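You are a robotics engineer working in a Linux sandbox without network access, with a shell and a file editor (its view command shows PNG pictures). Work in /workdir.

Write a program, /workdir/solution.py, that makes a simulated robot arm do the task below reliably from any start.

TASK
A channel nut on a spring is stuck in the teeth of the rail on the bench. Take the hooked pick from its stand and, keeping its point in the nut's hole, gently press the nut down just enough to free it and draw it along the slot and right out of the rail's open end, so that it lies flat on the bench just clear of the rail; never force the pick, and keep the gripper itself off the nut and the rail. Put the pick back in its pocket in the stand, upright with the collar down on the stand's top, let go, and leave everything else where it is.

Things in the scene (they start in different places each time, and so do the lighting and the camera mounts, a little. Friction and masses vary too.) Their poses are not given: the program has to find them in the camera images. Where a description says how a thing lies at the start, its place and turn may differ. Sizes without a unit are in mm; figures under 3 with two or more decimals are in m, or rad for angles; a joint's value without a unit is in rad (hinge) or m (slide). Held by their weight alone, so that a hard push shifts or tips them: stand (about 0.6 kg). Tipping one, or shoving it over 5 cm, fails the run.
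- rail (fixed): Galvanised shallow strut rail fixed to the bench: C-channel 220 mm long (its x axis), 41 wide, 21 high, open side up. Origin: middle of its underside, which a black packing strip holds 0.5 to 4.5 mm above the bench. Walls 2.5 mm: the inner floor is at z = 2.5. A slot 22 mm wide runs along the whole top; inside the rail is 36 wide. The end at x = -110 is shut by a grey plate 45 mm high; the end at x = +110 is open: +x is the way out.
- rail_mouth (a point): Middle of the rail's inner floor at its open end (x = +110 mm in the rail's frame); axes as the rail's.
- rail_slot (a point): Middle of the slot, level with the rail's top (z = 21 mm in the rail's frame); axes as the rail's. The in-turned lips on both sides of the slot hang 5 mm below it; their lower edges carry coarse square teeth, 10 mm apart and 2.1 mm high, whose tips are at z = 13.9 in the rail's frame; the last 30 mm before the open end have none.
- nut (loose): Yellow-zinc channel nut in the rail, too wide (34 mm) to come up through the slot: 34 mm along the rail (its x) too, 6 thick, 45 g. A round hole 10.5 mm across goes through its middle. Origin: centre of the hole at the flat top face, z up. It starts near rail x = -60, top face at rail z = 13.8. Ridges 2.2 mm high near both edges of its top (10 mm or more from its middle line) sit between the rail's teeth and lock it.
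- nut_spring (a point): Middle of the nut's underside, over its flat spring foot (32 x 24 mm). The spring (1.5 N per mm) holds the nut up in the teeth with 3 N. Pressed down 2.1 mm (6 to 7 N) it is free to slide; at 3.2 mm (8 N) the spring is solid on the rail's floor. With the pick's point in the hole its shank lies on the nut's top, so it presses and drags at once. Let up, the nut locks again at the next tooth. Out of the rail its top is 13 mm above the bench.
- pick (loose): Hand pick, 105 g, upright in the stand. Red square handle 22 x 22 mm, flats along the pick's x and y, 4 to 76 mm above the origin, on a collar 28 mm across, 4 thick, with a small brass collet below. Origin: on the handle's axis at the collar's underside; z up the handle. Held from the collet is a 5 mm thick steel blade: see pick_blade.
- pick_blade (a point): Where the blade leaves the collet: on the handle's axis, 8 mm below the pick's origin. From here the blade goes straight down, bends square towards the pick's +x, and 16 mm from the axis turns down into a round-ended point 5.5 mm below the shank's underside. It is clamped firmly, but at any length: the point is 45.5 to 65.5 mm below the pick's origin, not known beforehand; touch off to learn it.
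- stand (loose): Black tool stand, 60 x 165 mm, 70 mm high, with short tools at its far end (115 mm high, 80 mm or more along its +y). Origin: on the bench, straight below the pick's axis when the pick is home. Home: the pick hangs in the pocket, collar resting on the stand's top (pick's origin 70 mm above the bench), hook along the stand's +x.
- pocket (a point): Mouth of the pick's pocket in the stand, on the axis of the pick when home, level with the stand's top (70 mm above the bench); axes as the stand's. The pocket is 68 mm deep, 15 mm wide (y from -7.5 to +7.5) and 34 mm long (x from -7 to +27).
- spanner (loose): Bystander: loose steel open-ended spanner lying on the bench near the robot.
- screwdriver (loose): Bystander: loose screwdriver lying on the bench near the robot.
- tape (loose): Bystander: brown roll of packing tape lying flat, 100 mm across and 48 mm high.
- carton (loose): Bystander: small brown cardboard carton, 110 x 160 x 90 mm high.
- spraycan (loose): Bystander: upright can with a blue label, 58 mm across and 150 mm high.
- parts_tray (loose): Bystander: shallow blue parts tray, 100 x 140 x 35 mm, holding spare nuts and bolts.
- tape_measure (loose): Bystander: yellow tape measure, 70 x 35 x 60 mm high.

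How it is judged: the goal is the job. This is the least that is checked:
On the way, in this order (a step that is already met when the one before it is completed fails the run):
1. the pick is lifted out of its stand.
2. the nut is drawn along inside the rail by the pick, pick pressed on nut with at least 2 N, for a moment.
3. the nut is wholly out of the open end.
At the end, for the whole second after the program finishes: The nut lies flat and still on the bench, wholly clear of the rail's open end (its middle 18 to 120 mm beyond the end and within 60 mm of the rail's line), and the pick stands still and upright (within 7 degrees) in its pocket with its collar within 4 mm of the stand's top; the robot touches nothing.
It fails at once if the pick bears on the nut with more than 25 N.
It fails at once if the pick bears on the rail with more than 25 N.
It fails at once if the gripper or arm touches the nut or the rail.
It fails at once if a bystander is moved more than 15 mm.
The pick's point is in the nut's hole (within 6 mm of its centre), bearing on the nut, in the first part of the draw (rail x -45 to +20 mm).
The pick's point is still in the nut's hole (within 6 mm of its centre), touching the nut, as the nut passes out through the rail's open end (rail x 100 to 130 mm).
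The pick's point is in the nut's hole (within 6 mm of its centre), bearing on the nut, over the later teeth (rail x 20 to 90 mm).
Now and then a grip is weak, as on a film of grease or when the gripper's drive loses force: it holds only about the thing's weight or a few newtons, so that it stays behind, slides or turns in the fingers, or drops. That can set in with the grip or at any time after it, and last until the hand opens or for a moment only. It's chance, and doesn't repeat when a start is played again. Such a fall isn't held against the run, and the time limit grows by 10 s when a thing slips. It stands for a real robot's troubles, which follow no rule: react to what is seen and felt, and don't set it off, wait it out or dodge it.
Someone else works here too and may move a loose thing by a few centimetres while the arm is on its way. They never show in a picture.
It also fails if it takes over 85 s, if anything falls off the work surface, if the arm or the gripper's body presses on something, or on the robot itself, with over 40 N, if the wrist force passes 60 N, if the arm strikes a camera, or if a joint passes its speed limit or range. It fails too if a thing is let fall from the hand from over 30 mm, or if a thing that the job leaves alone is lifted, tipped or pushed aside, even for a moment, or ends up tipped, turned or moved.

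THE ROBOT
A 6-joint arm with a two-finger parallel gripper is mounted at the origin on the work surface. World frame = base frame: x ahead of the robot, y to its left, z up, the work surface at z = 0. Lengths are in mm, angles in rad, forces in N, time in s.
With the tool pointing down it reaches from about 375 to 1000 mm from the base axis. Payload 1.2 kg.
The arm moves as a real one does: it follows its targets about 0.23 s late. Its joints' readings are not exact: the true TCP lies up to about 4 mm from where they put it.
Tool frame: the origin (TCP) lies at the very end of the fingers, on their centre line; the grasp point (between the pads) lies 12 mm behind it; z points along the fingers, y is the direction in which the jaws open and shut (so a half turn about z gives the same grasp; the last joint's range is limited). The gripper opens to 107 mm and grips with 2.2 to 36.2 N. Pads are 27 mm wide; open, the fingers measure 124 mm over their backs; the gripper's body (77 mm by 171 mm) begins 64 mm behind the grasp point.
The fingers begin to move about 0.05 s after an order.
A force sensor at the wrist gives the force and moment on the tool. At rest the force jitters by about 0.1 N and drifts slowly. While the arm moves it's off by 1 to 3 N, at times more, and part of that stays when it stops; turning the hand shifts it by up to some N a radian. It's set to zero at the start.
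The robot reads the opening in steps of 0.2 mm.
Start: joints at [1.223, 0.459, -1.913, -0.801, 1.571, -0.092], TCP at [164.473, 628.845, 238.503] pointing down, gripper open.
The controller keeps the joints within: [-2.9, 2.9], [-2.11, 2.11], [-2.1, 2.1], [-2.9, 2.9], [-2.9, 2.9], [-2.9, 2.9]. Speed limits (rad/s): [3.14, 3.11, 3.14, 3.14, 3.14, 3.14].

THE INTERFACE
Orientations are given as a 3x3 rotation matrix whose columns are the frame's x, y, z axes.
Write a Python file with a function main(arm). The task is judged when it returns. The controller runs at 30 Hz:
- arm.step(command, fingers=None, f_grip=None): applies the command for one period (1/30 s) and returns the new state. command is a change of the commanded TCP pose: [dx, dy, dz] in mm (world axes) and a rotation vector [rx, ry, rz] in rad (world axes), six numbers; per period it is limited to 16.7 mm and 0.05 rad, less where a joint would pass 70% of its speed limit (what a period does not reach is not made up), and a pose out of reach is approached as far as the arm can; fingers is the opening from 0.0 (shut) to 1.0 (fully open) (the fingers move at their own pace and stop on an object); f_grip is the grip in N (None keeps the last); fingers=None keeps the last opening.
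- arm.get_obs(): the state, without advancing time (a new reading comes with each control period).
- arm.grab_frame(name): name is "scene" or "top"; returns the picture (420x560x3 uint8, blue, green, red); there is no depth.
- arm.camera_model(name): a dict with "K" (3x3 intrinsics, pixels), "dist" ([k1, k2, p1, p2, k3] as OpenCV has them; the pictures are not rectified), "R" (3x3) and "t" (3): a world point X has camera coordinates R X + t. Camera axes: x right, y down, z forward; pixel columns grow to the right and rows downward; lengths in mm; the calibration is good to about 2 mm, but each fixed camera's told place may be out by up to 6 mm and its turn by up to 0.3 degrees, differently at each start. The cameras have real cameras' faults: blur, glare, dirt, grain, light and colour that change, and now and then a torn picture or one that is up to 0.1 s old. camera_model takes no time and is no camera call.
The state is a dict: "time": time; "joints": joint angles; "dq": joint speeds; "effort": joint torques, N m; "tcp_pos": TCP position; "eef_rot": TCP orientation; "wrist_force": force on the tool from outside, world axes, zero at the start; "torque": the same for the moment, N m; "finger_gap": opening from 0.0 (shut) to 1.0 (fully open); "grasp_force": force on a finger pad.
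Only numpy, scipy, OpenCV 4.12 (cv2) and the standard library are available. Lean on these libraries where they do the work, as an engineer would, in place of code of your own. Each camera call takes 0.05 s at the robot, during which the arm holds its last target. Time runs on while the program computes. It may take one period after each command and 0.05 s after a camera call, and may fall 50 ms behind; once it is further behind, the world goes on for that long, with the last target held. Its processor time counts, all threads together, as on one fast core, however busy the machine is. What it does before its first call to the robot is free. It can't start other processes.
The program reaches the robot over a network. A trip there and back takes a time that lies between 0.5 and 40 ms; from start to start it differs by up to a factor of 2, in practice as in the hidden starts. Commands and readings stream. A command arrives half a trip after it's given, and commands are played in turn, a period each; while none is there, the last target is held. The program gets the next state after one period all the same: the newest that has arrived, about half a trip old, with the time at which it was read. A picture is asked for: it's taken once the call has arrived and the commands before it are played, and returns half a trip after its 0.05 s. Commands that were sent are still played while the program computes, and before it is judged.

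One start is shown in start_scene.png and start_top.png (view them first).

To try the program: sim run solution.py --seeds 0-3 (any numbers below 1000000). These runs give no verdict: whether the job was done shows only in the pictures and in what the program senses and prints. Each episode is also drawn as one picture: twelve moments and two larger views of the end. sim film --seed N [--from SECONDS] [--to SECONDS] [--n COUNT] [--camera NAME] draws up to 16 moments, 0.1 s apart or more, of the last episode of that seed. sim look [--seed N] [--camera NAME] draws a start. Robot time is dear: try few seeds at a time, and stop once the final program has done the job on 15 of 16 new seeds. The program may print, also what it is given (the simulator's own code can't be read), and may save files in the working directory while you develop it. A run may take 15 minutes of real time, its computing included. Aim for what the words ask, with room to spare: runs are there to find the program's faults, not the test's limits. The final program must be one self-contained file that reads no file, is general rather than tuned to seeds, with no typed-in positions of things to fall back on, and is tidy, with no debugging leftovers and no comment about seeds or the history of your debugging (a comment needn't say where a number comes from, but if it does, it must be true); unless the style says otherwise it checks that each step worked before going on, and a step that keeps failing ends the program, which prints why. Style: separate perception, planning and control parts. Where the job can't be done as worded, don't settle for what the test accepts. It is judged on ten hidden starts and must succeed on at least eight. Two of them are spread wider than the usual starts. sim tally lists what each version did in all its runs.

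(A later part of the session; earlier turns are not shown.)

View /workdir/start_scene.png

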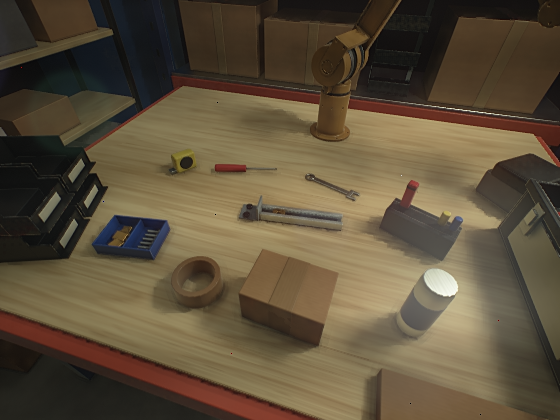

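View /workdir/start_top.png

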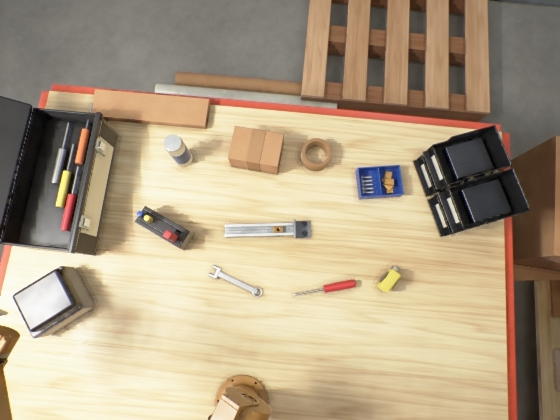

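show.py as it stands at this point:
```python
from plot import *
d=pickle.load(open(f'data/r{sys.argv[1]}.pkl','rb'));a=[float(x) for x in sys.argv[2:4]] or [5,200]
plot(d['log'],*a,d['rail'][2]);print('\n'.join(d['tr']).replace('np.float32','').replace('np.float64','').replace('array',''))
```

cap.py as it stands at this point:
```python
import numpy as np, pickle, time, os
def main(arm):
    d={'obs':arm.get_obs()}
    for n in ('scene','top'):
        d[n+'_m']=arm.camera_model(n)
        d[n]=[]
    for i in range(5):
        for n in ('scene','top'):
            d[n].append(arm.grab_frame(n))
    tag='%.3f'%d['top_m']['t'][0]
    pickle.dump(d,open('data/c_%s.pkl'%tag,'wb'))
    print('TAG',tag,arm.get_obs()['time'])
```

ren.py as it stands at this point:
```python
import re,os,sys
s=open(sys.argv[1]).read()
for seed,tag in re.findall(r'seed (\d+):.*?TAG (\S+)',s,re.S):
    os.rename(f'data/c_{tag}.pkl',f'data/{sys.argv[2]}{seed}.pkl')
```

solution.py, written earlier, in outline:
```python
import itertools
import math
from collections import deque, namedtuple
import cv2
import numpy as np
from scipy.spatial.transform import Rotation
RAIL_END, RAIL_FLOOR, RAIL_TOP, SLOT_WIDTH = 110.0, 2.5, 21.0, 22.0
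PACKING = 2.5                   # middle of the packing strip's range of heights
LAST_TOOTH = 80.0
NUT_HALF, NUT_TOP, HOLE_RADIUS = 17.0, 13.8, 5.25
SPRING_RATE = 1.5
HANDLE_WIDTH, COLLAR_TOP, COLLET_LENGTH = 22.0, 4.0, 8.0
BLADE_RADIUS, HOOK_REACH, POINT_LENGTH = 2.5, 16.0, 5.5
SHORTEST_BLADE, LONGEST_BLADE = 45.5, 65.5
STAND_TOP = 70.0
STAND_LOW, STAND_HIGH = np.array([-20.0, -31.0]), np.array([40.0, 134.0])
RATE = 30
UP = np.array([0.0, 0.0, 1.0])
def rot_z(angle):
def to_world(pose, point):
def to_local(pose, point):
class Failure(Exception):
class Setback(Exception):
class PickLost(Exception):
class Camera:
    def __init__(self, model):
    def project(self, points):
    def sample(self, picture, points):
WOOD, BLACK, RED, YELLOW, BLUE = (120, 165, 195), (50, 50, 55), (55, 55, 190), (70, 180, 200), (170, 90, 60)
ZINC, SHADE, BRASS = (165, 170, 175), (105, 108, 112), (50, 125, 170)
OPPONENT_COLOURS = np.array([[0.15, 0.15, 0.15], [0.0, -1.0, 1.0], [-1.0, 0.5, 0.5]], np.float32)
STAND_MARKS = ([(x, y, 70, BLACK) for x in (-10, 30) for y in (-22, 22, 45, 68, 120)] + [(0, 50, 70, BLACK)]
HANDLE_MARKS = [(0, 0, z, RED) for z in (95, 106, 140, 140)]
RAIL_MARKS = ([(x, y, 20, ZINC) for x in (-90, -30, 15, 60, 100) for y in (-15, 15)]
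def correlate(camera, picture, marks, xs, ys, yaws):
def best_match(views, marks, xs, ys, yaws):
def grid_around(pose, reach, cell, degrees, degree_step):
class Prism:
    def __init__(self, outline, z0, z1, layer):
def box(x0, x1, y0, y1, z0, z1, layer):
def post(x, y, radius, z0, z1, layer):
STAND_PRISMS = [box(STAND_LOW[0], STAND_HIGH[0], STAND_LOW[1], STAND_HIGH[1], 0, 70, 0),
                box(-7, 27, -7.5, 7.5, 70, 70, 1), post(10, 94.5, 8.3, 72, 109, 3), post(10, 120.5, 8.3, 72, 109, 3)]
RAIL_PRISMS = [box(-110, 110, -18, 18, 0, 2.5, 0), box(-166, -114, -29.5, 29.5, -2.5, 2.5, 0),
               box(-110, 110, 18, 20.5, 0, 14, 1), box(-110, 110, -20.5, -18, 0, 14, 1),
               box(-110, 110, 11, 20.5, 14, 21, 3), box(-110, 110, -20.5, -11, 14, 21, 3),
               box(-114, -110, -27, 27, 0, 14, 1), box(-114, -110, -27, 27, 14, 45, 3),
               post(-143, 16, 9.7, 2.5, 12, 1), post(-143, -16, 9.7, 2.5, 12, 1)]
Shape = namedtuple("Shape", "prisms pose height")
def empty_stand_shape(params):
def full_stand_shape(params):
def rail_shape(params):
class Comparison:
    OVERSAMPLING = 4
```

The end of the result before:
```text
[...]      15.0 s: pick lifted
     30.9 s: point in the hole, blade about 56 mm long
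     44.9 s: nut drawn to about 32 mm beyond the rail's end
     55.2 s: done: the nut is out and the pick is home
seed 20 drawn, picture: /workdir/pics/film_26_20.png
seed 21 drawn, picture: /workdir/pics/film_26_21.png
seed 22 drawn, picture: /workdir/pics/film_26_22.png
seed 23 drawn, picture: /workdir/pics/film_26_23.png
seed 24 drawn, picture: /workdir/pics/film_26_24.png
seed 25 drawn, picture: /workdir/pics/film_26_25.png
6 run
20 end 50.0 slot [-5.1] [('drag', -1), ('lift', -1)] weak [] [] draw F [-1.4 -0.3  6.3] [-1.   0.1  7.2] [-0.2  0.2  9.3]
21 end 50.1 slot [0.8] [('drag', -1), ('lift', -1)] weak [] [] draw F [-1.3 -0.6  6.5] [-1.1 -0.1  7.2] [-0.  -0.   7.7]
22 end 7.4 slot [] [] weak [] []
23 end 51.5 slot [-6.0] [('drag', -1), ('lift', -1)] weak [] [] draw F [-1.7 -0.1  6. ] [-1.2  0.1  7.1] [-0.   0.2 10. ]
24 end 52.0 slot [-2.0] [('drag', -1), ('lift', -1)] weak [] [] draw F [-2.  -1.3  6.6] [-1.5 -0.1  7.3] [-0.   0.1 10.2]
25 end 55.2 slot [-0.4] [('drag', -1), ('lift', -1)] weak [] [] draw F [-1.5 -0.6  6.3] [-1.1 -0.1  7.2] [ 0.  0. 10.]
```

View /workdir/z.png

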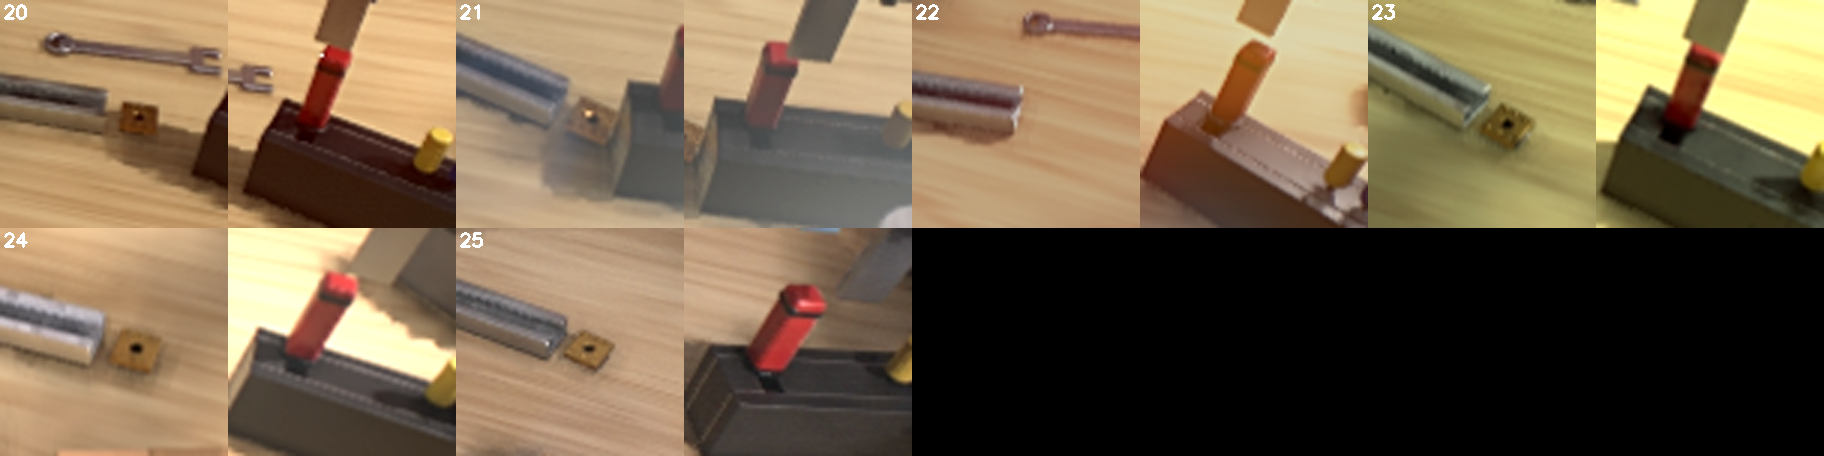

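```bash
cd /workdir; for s in 21 22 25; do python3 show.py $s | grep -v 'probe'; done; python3 show.py 23 27 52 | tail -8; python3 - <<'E'
import pickle
from solution import *
T=[];U=[]
for s,k in ((22,2),(21,4),(25,2),(25,3),(5,4),(11,5)):
    d=pickle.load(open(f'data/r{s}.pkl','rb'));im=d['pic'][k][3];T.append(im)
    b,g,r=cv2.split(im.astype(np.float32));x=(r-2*g+b)
    U.append(cv2.cvtColor((100+2*x).clip(0,255).astype(np.uint8),cv2.COLOR_GRAY2BGR))
cv2.imwrite('z.png',np.vstack([np.hstack(T[:3]),np.hstack(U[:3]),np.hstack(T[3:]),np.hstack(U[3:])]))
E
```

View /workdir/z.png

View /workdir/p.png

```text
0.0 retry nut_in_slot ((-59.0), (0.12947758))
0.0 retry fit_shape (([544.25,  15.44,   1.27, -55.36]), (0.6017846))
0.0 retry nut_in_slot ((-66.0), (0.022540595))
0.0 retry fit_shape (([536.37,  11.08,   1.27, -57.8 ]), (0.566491))
0.0 retry fit_shape (([611.99, 203.06,   0.07,   0.18,   0.42]), (0.85112643))
0.0 retry fit_shape (([601.75, 196.22,   0.09,  -0.4 ,  -0.36]), (0.6398566))
5.2 grip_pick fit_shape (([601.83, 196.29,   0.09,  -0.49,  -0.33]), (0.6378883))
7.2 grip_pick fit_shape (([601.54, 196.43,   0.08]), (0.23645145))
10.7 look_for_slide grip_height None
12.6 touch_off nut_in_slot ((-62.0), (0.043963015))
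12.6 look_for_slide grip_height None
40.2 draw_nut nut_in_slot ((-80.0), (0.008638648))
40.2 look_for_slide grip_height None
42.2 return_pick fit_shape (([601.83, 196.22,   0.09]), (0.5854069))
42.2 look_for_slide grip_height None
50.1 pick_is_home fit_shape (([601.73, 196.26,   0.09,  -0.27,  -0.19]), (0.6292106))
0.0 retry nut_in_slot ((-60.0), (0.15335923))
0.0 retry fit_shape (([ 548.43, -146.78,    1.69,  -58.54]), (0.71580994))
0.0 retry nut_in_slot ((-61.0), (0.12503624))
0.0 retry fit_shape (([ 548.44, -138.14,    1.69,  -58.1 ]), (0.68677604))
0.0 retry fit_shape (([444.47, 309.85,  -0.55,  -0.69,   0.56]), (0.8273926))
0.0 retry fit_shape (([440.24, 313.36,  -0.53,   3.38,   1.83]), (0.44381607))
5.2 grip_pick fit_shape (([440.26, 313.04,  -0.54,   4.21,   2.3 ]), (0.44770646))
5.2 grip_pick fit_shape (([440.8 , 311.62,  -0.51,   9.97,  -3.86]), (0.27579033))
6.2 grip_pick fit_shape (([440.25, 313.06,  -0.54,   4.42,   2.35]), (0.4514888))
6.2 grip_pick fit_shape (([441.61, 310.95,  -0.5 ,   9.85,  -3.87]), (0.27998406))
7.4 grip_pick fit_shape (([440.38, 313.02,  -0.54,   4.19,   2.28]), (0.45144314))
7.4 grip_pick fit_shape (([440.95, 311.49,  -0.51,  11.13,  -3.62]), (0.27469087))
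0.0 retry nut_in_slot ((-59.0), (0.11864841))
0.0 retry fit_shape (([ 513.73, -200.22,    1.48,  -57.78]), (0.8026552))
0.0 retry nut_in_slot ((-63.0), (0.115341775))
0.0 retry fit_shape (([ 522.08, -199.35,    1.47,  -58.64]), (0.6769234))
0.0 retry fit_shape (([518.48, 344.1 ,   0.35,  -4.05,   1.46]), (0.60893905))
0.0 retry fit_shape (([533.06, 348.33,   0.43,  -6.65,  -5.29]), (0.32101864))
5.0 grip_pick fit_shape (([529.41, 344.92,   0.4 ,  -1.78,  -5.39]), (0.36986512))
7.2 grip_pick fit_shape (([521.1 , 344.79,   0.34]), (0.39515042))
7.2 grip_pick fit_shape (([527.09, 332.78,   0.19]), (0.075283945))
9.1 grip_pick fit_shape (([522.04, 343.02,   0.33, -10.12,   1.71]), (0.4089558))
11.3 grip_pick fit_shape (([522.05, 343.01,   0.33]), (0.43132597))
11.3 grip_pick fit_shape (([539.12, 336.03,   0.34]), (0.16022295))
15.0 look_for_slide grip_height 20.260018655852733
17.5 touch_off nut_in_slot ((-59.0), (0.10285469))
17.5 look_for_slide grip_height 20.653811651893268
44.9 draw_nut nut_in_slot ((-65.0), (0.0037422436))
44.9 look_for_slide grip_height 8.871788624567504
47.2 return_pick fit_shape (([521.95, 342.96,   0.33]), (0.53656965))
47.2 look_for_slide grip_height 21.28394447223818
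55.2 pick_is_home fit_shape (([521.45, 342.86,   0.33,  -8.17,  -7.99]), (0.399427))
55.2 pick_is_home fit_shape (([518.57, 357.23,   0.33,   3.81, -19.41]), (0.3576482))
41.3 look_for_slide grip_height None
43.5 return_pick fit_shape (([597.96, 198.54,  -0.23]), (0.3731767))
43.5 return_pick fit_shape (([597.78, 198.43,  -0.23]), (0.36980283))
43.5 look_for_slide grip_height 21.26961585797192
46.8 enter_pocket probe None
48.1 return_pick probe None
49.8 return_pick probe [602.42 195.13  89.72]
51.5 pick_is_home fit_shape (([597.81, 198.46,  -0.23,  -0.61,   0.33]), (0.42430973))
```

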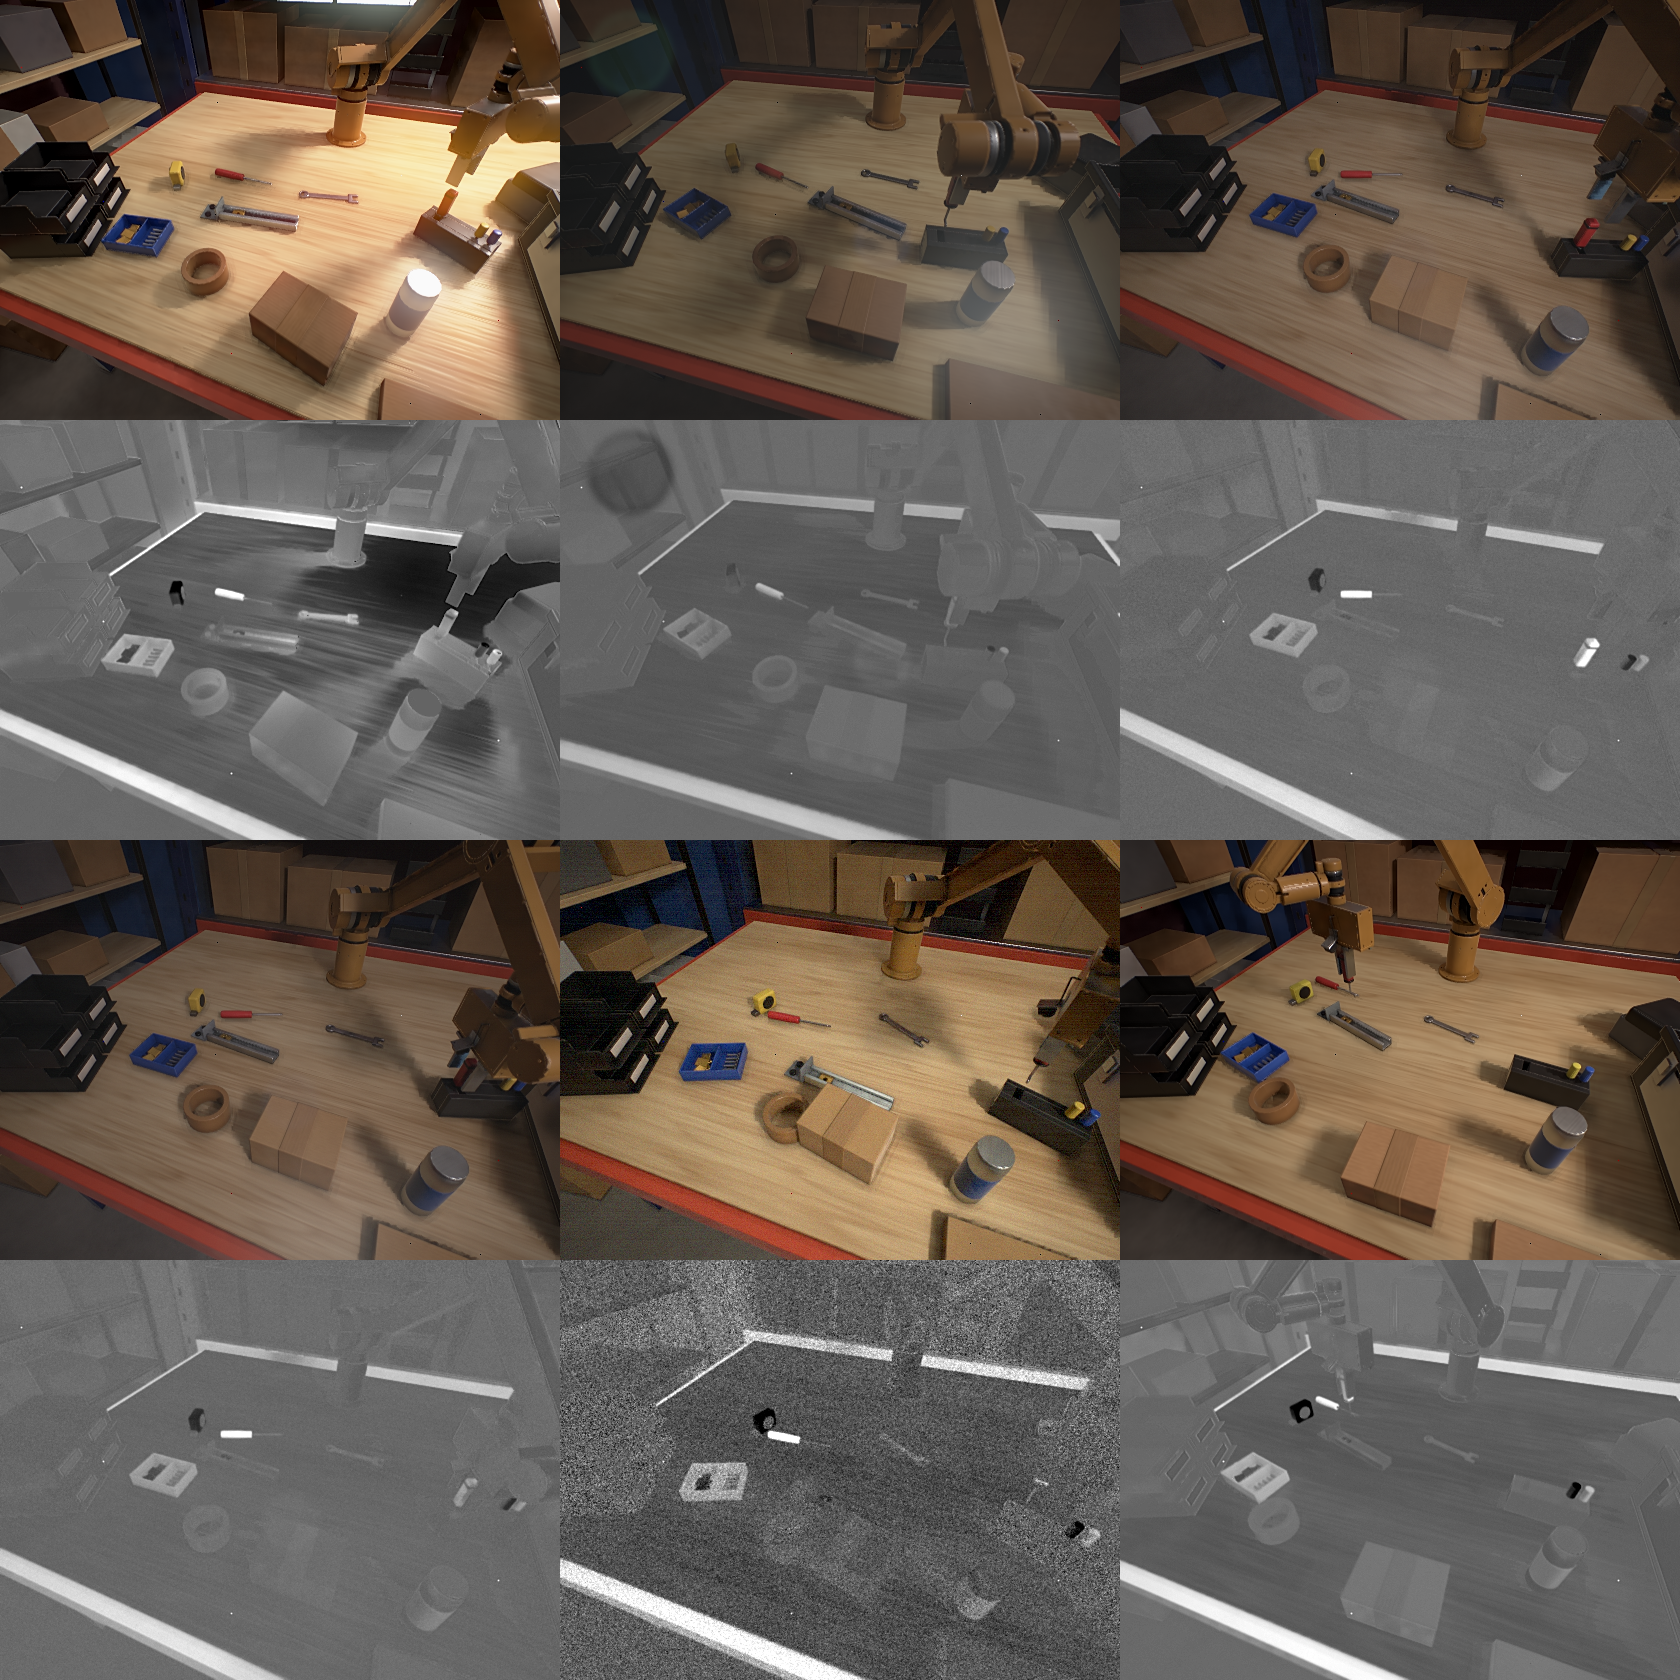

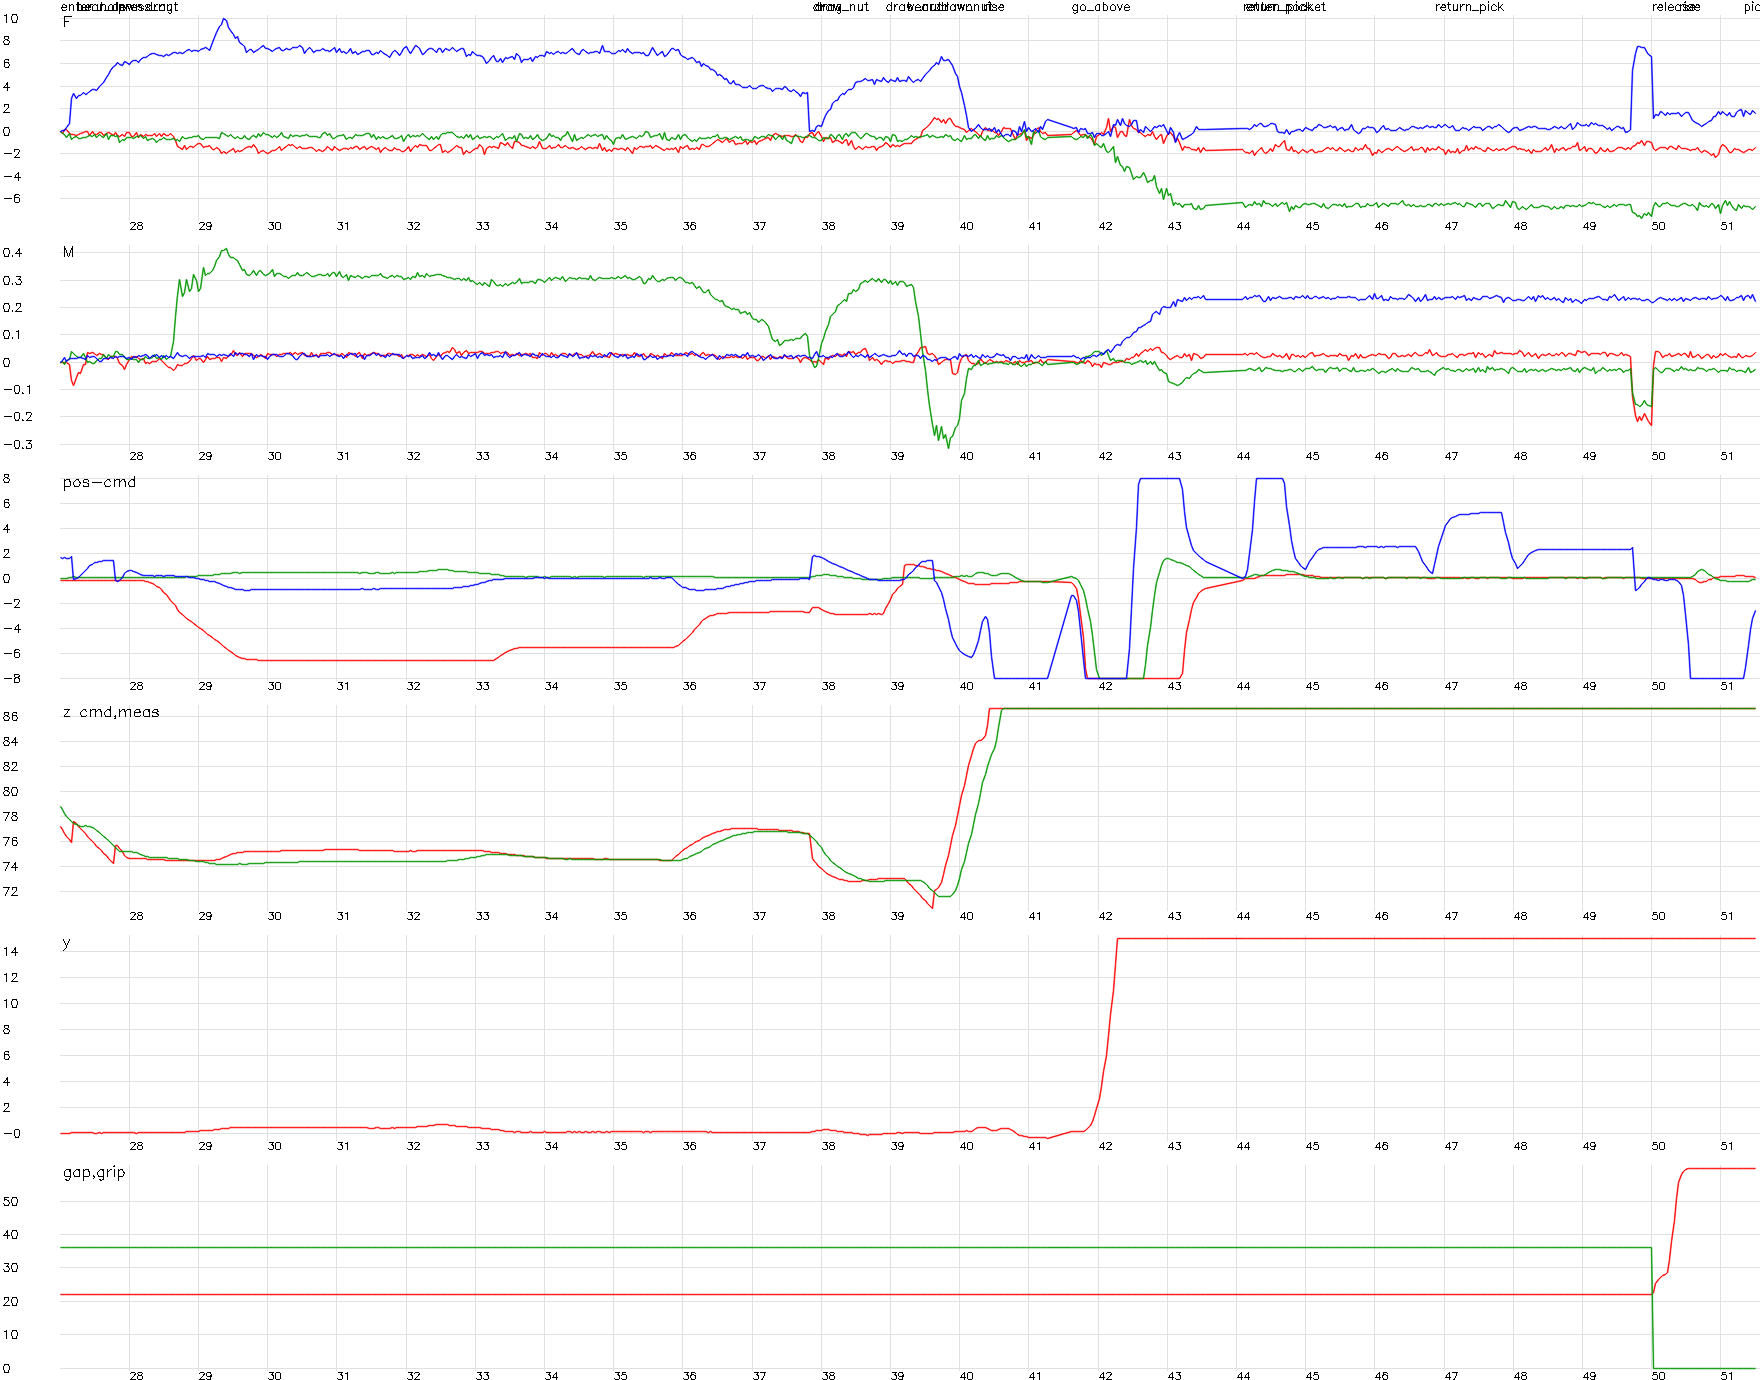

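```bash
cd /workdir; sed -i 's/range(5)/range(3)/' cap.py; [ -f data/s59.pkl ] || { sim run cap.py --seeds 30-59 > cap.log; python3 ren.py cap.log s; }
cat > off.py <<'E'
import pickle,glob,time,sys
import solution as S
from solution import *
np.set_printoptions(precision=2,suppress=True,linewidth=220)
class Fake:
    def __init__(s,f):
        d=s.d=pickle.load(open(f,'rb'))
        if 'pic' in d: s.m=d['m'];s.im={'top':d['pic'][0][3],'scene':d['pic'][1][3]};s.fr=None
        else: s.m={n:d[n+'_m'] for n in('top','scene')};s.fr={n:itertools.cycle(d[n][:3]) for n in s.m};s.im={n:d[n][0] for n in s.m}
    def camera_model(s,n):return s.m[n]
    def grab_frame(s,n):return next(s.fr[n]) if s.fr else s.im[n]
FILES=sorted(glob.glob('data/s*.pkl')+glob.glob('data/r2?.pkl'),key=lambda f:int(f[6:-4]))
if __name__=='__main__':
    F=[];fs=S.fit_shape
    def g(*a,**k):r=fs(*a,**k);F.append(r);return r
    S.fit_shape=g;T=[]
    for f in FILES:
        a=Fake(f);v=Vision(a);F.clear();t=time.process_time()
        try:
            v.survey();t=time.process_time()-t
            try: gr,p,q=choose_postures(v.stand,v.rail,v.nut_x,1);pl=(p.wrist,q.wrist,round(math.atan2(p.turn[1,0],p.turn[0,0])-v.stand[2],2).item(),round(q.turn[2,1],2).item())
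            except Failure as e:pl=e
            print(f[5:-4],'%.1fs'%t,'rail',v.rail,'%.1f'%v.nut_x,v.rail_bias,'stand',v.stand,v.stand_bias,v.pick_bias,pl,nut_goal(v.rail,v.stand))
        except Setback as e:print(f,e)
        im=a.im['top'].copy()
        if v.stand is not None:
            for p in (to_world(v.rail,(v.nut_x,0,16)),to_world(v.rail,(142,0,10)),to_world(v.stand,(0,0,146))):cv2.circle(im,tuple(np.rint(v.cameras['top'].project(p)).astype(int).tolist()),5,(0,255,0))
        T.append(cv2.putText(im[100:310,90:410].copy(),f[5:-4],(3,200),0,.6,(255,0,0),2))
    T=T[12:];T+=[T[0]*0]*(-len(T)%6);cv2.imwrite('z.png',np.vstack([np.hstack(T[i:i+6]) for i in range(0,len(T),6)]))
E
OMP_NUM_THREADS=1 python3 off.py
```

View /workdir/z.png

```text
s0 0.9s rail [ 644.77 -193.15    1.21] -58.0 [-3.34 -0.52  0.  ] stand [474.58 240.77  -0.59] [-7.65 -1.59  0.04] [-2.35  0.06] (-1, -1, 0.0, 0.0) 142.0
s1 0.8s rail [466.11  44.03   1.91] -60.1 [ 4.46 -4.64 -0.  ] stand [440.61 308.16  -0.07] [ 4.68 -4.84  0.02] [0.69 0.34] (-1, -1, 0.0, 0.0) 142.0
s2 0.9s rail [587.08 -99.55   1.27] -57.5 [-1.89  3.4   0.  ] stand [445.8  320.04  -0.44] [-3.17 -1.69  0.03] [2.47 1.85] (-1, -1, 0.0, 0.0) 142.0
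s3 0.8s rail [ 553.08 -157.39    1.64] -59.0 [ 1.53  2.47 -0.  ] stand [485.16 329.05  -0.08] [ 0.4  -0.33  0.03] [3.27 0.13] (-1, -1, 0.0, 0.0) 142.0
s4 0.8s rail [572.94 -99.75   1.26] -57.4 [0.11 1.29 0.01] stand [512.2  248.87  -0.13] [-1.95 -0.2   0.03] [-0.65  0.36] (-1, -1, 0.0, 0.0) 142.0
s5 1.0s rail [641.12 -22.62   1.41] -57.4 [-0.97  0.16  0.02] stand [565.57 347.51  -0.38] [-4.92  3.73  0.  ] [10.64 -3.67] (-1, -1, 0.0, 0.0) 142.0
s6 0.6s rail [492.03 -44.3    1.73] -58.4 [ 3.41  1.76 -0.  ] stand [519.6  163.87  -0.14] [1.26 0.21 0.03] [ 1.17 -0.17] (-1, -1, -0.0, 0.0) 142.0
s7 0.8s rail [646.93 -80.61   1.37] -59.7 [-0.53  2.45 -0.  ] stand [509.54 235.56  -0.33] [-0.06  0.79  0.04] [1.2  0.16] (-1, -1, 0.0, 0.0) 142.0
s8 0.9s rail [ 587.98 -140.71    1.79] -59.4 [ 4.5   1.58 -0.  ] stand [492.91 324.24  -0.33] [ 3.67 -1.52  0.03] [2.15 1.19] (-1, -1, 0.0, 0.0) 142.0
s9 0.8s rail [507.02 -66.26   1.33] -57.9 [-2.18  0.59  0.  ] stand [538.41 125.3   -0.42] [-6.   -1.34  0.  ] [ 2.22 -0.4 ] (-1, -1, 0.0, 0.0) 134.0
s10 0.7s rail [493.3  -57.78   1.31] -58.1 [0.75 2.38 0.01] stand [492.45 272.62  -0.26] [-0.3   1.73  0.02] [1.61 0.17] (-1, -1, 0.0, 0.0) 142.0
s11 0.8s rail [ 456.74 -215.42    1.22] -58.4 [3.53 0.09 0.  ] stand [503.6  247.66  -0.08] [ 2.42 -3.65  0.02] [1.24 0.64] (-1, -1, 0.0, 0.0) 142.0
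r20 0.7s rail [447.22  -5.2    1.59] -58.1 [ 2.27  0.78 -0.  ] stand [469.26 230.87  -0.32] [ 0.54 -1.09  0.02] [1.44 0.95] (-1, -1, 0.0, 0.0) 142.0
r21 0.8s rail [540.31  13.26   1.27] -55.8 [-3.94 -2.18  0.  ] stand [606.84 200.     0.07] [-5.09 -3.78  0.02] [-0.4  -0.36] (-1, -1, 0.0, 0.0) 139.0
r22 0.8s rail [ 548.44 -142.46    1.69] -58.5 [0.01 4.32 0.  ] stand [442.66 312.1   -0.55] [-2.42  1.26  0.02] [3.38 1.83] (-1, -1, -0.0, 0.0) 142.0
r23 0.8s rail [ 540.19 -145.26    1.28] -57.9 [0.89 5.31 0.  ] stand [599.32 195.85  -0.25] [-2.25  2.84  0.02] [1.63 0.37] (-1, -1, 0.0, 0.0) 142.0
r24 0.8s rail [ 620.12 -147.64    1.58] -58.9 [ 4.09 -1.69  0.  ] stand [474.53 354.98  -0.18] [ 4.13 -5.03  0.03] [-0.35  1.54] (-1, -1, 0.0, 0.0) 142.0
r25 0.8s rail [ 517.91 -199.79    1.48] -57.9 [ 4.17  0.43 -0.01] stand [525.32 347.46   0.35] [7.74 0.87 0.08] [-6.65 -5.29] (-1, -1, 0.0, 0.0) 142.0
s30 0.7s rail [ 579.08 -169.77    1.65] -57.2 [ 5.3   2.86 -0.  ] stand [420.14 273.07   0.05] [ 4.42  2.24 -0.  ] [0.25 1.56] (-1, -1, 0.0, 0.0) 142.0
s31 0.8s rail [ 683.07 -112.51    1.55] -57.4 [-5.02 -1.85  0.  ] stand [595.45 244.8    0.37] [-7.54  0.97  0.02] [-4.76 -1.97] (1, 1, 0.0, 0.0) 142.0
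s32 0.7s rail [ 611.66 -138.68    1.44] -58.7 [-1.64 -3.61 -0.  ] stand [511.56 358.42  -0.05] [-3.12 -5.02  0.02] [-0.52  0.68] (-1, -1, 0.0, 0.0) 142.0
s33 0.8s rail [485.64 -32.81   1.39] -58.3 [-1.29 -0.09  0.  ] stand [473.11 206.28  -0.55] [-1.56 -0.44  0.  ] [1.94 0.3 ] (-1, -1, 0.0, 0.0) 142.0
s34 0.8s rail [ 497.55 -108.76    1.69] -59.1 [1.79 0.51 0.  ] stand [521.78 253.89   0.08] [-0.1   0.93  0.02] [-0.6   0.11] (-1, -1, 0.0, 0.0) 142.0
s35 1.0s rail [514.    -2.71   1.91] -59.1 [ 1.21 -3.26 -0.02] stand [618.21 316.98  -0.44] [ 0.03 -4.82  0.03] [1.18 0.47] (1, -1, 0.0, 0.0) 142.0
s36 0.9s rail [ 455.68 -199.13    1.5 ] -59.3 [ 2.12  3.97 -0.  ] stand [569.91 332.79  -0.19] [ 3.67 12.9   0.03] [ 1.14 -8.49] (-1, -1, 0.0, 0.0) 142.0
s37 0.6s rail [ 551.73 -147.86    1.73] -59.5 [ 2.86  3.66 -0.01] stand [392.91 294.37   0.1 ] [3.36 1.05 0.01] [ 3.46 -0.6 ] (-1, -1, 0.0, 0.0) 142.0
s38 0.9s rail [ 511.87 -236.85    1.68] -55.2 [-2.19 -3.4  -0.01] stand [437.21 348.1   -0.51] [-3.97 -3.28 -0.03] [-0.98 -0.88] (-1, -1, 0.0, 0.0) 142.0
s39 0.8s rail [ 562.25 -138.07    1.43] -57.3 [ 4.53  3.8  -0.  ] stand [609.31 300.17   0.05] [ 7.06 10.29  0.01] [-2.63 -4.36] (1, -1, 0.0, 0.0) 142.0
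s40 0.9s rail [ 614.09 -182.66    1.25] -55.0 [6.28 5.91 0.  ] stand [575.16 184.38  -0.5 ] [3.96 4.69 0.02] [ 0.29 -0.75] (-1, -1, 0.0, 0.0) 142.0
s41 0.7s rail [502.35 -10.8    1.82] -58.7 [-0.04 -3.02 -0.  ] stand [381.83 237.58   0.27] [-0.32 -1.22  0.  ] [-1.69  0.25] (-1, -1, 0.0, 0.0) 142.0
s42 0.7s rail [ 603.83 -196.86    1.72] -59.4 [ 1.26 -0.35 -0.01] stand [521.59 347.3    0.31] [-2.63  6.22  0.04] [  0.86 -10.41] (-1, -1, 0.0, 0.0) 142.0
s43 0.6s rail [481.25 -83.38   1.52] -58.5 [1.81 0.12 0.  ] stand [445.68 345.86   0.15] [-2.61 11.81  0.05] [-4.97 -5.72] (-1, -1, 0.0, 0.0) 142.0
s44 0.7s rail [592.45 -45.55   1.93] -58.2 [ 3.1  -0.11 -0.  ] stand [489.56 337.88  -0.2 ] [ 1.1  -1.03  0.05] [ 1.52 -0.03] (-1, -1, 0.0, 0.0) 142.0
s45 0.8s rail [629.96 -73.73   1.81] -58.1 [-5.05  2.13  0.  ] stand [588.57 254.25   0.24] [-5.89  1.78  0.02] [-1.25 -0.14] (-1, -1, -0.0, 0.0) 142.0
s46 0.9s rail [ 637.97 -122.8     1.67] -57.9 [2.88 2.98 0.  ] stand [416.88 302.21  -0.11] [1.22 0.67 0.03] [ 2.34 -0.64] (-1, -1, 0.0, 0.0) 142.0
s47 0.8s rail [506.11  -6.07   1.28] -59.1 [-2.06 -4.06  0.01] stand [529.42 192.33   0.19] [-3.09 -5.71  0.02] [ 1.57 -0.8 ] (-1, -1, 0.0, 0.0) 142.0
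s48 0.7s rail [661.15 -48.81   1.72] -57.6 [0.13 1.26 0.  ] stand [453.53 191.78  -0.51] [-2.28 -0.71  0.01] [-0.33  1.17] (-1, -1, 0.0, 0.0) 142.0
s49 0.8s rail [635.03 -63.13   1.66] -59.2 [1.47 0.62 0.01] stand [612.17 140.54   0.02] [-0.59  1.41  0.02] [ 1.06 -0.62] (-1, -1, 0.0, 0.0) 142.0
s50 0.8s rail [523.79  24.46   1.93] -59.3 [ 4.51  4.93 -0.02] stand [476.97 287.23  -0.22] [3.19 3.59 0.04] [1.31 0.83] (-1, -1, -0.0, 0.0) 142.0
s51 0.7s rail [ 586.14 -167.79    1.36] -57.9 [-0.91 -4.78  0.01] stand [398.31 294.5    0.19] [-4.38 -6.18  0.01] [ 2.4 -1.6] (-1, -1, 0.0, 0.0) 142.0
s52 0.8s rail [ 571.85 -150.76    1.21] -56.5 [ 0.39  6.36 -0.  ] stand [435.85 249.87  -0.12] [-0.5   2.8   0.01] [3.14 0.04] (-1, -1, -0.0, 0.0) 142.0
s53 0.8s rail [515.77  14.67   1.9 ] -58.8 [ 1.9   4.01 -0.  ] stand [543.32 227.75  -0.27] [ 0.61  4.83 -0.  ] [ 1.23 -0.26] (-1, -1, 0.0, 0.0) 142.0
s54 0.7s rail [ 623.29 -152.43    1.64] -60.0 [-1.49  1.34 -0.01] stand [438.73 212.22   0.11] [-1.17  0.28  0.  ] [ 2.69 -0.43] (-1, -1, 0.0, 0.0) 142.0
s55 0.8s rail [491.93   2.91   1.37] -59.3 [ 6.93 -2.81  0.  ] stand [554.36 339.95  -0.02] [3.74 2.85 0.06] [-0.88 -8.31] (-1, -1, 0.0, 0.0) 142.0
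s56 0.7s rail [563.53 -99.27   1.74] -55.9 [-1.96  4.54  0.  ] stand [488.16 184.02   0.  ] [0.26 2.04 0.  ] [ 0.22 -0.24] (-1, -1, 0.0, 0.0) 142.0
s57 0.8s rail [ 620.07 -122.3     1.45] -57.2 [-3.02 -0.59 -0.  ] stand [513.8  209.14  -0.12] [-3.28 -1.66  0.  ] [0.91 0.17] (-1, -1, 0.0, 0.0) 142.0
s58 0.9s rail [ 658.91 -123.25    1.35] -58.9 [-5.43 -0.14  0.  ] stand [421.   249.1   -0.33] [-2.93  0.81  0.  ] [-1.3   0.26] (-1, -1, -0.0, 0.0) 142.0
s59 0.6s rail [ 494.28 -110.54    1.48] -57.3 [-2.28  1.34  0.  ] stand [374.84 318.88   0.11] [-6.01 -0.08  0.02] [ 0.45 -0.74] (-1, -1, 0.0, 0.0) 142.0
```

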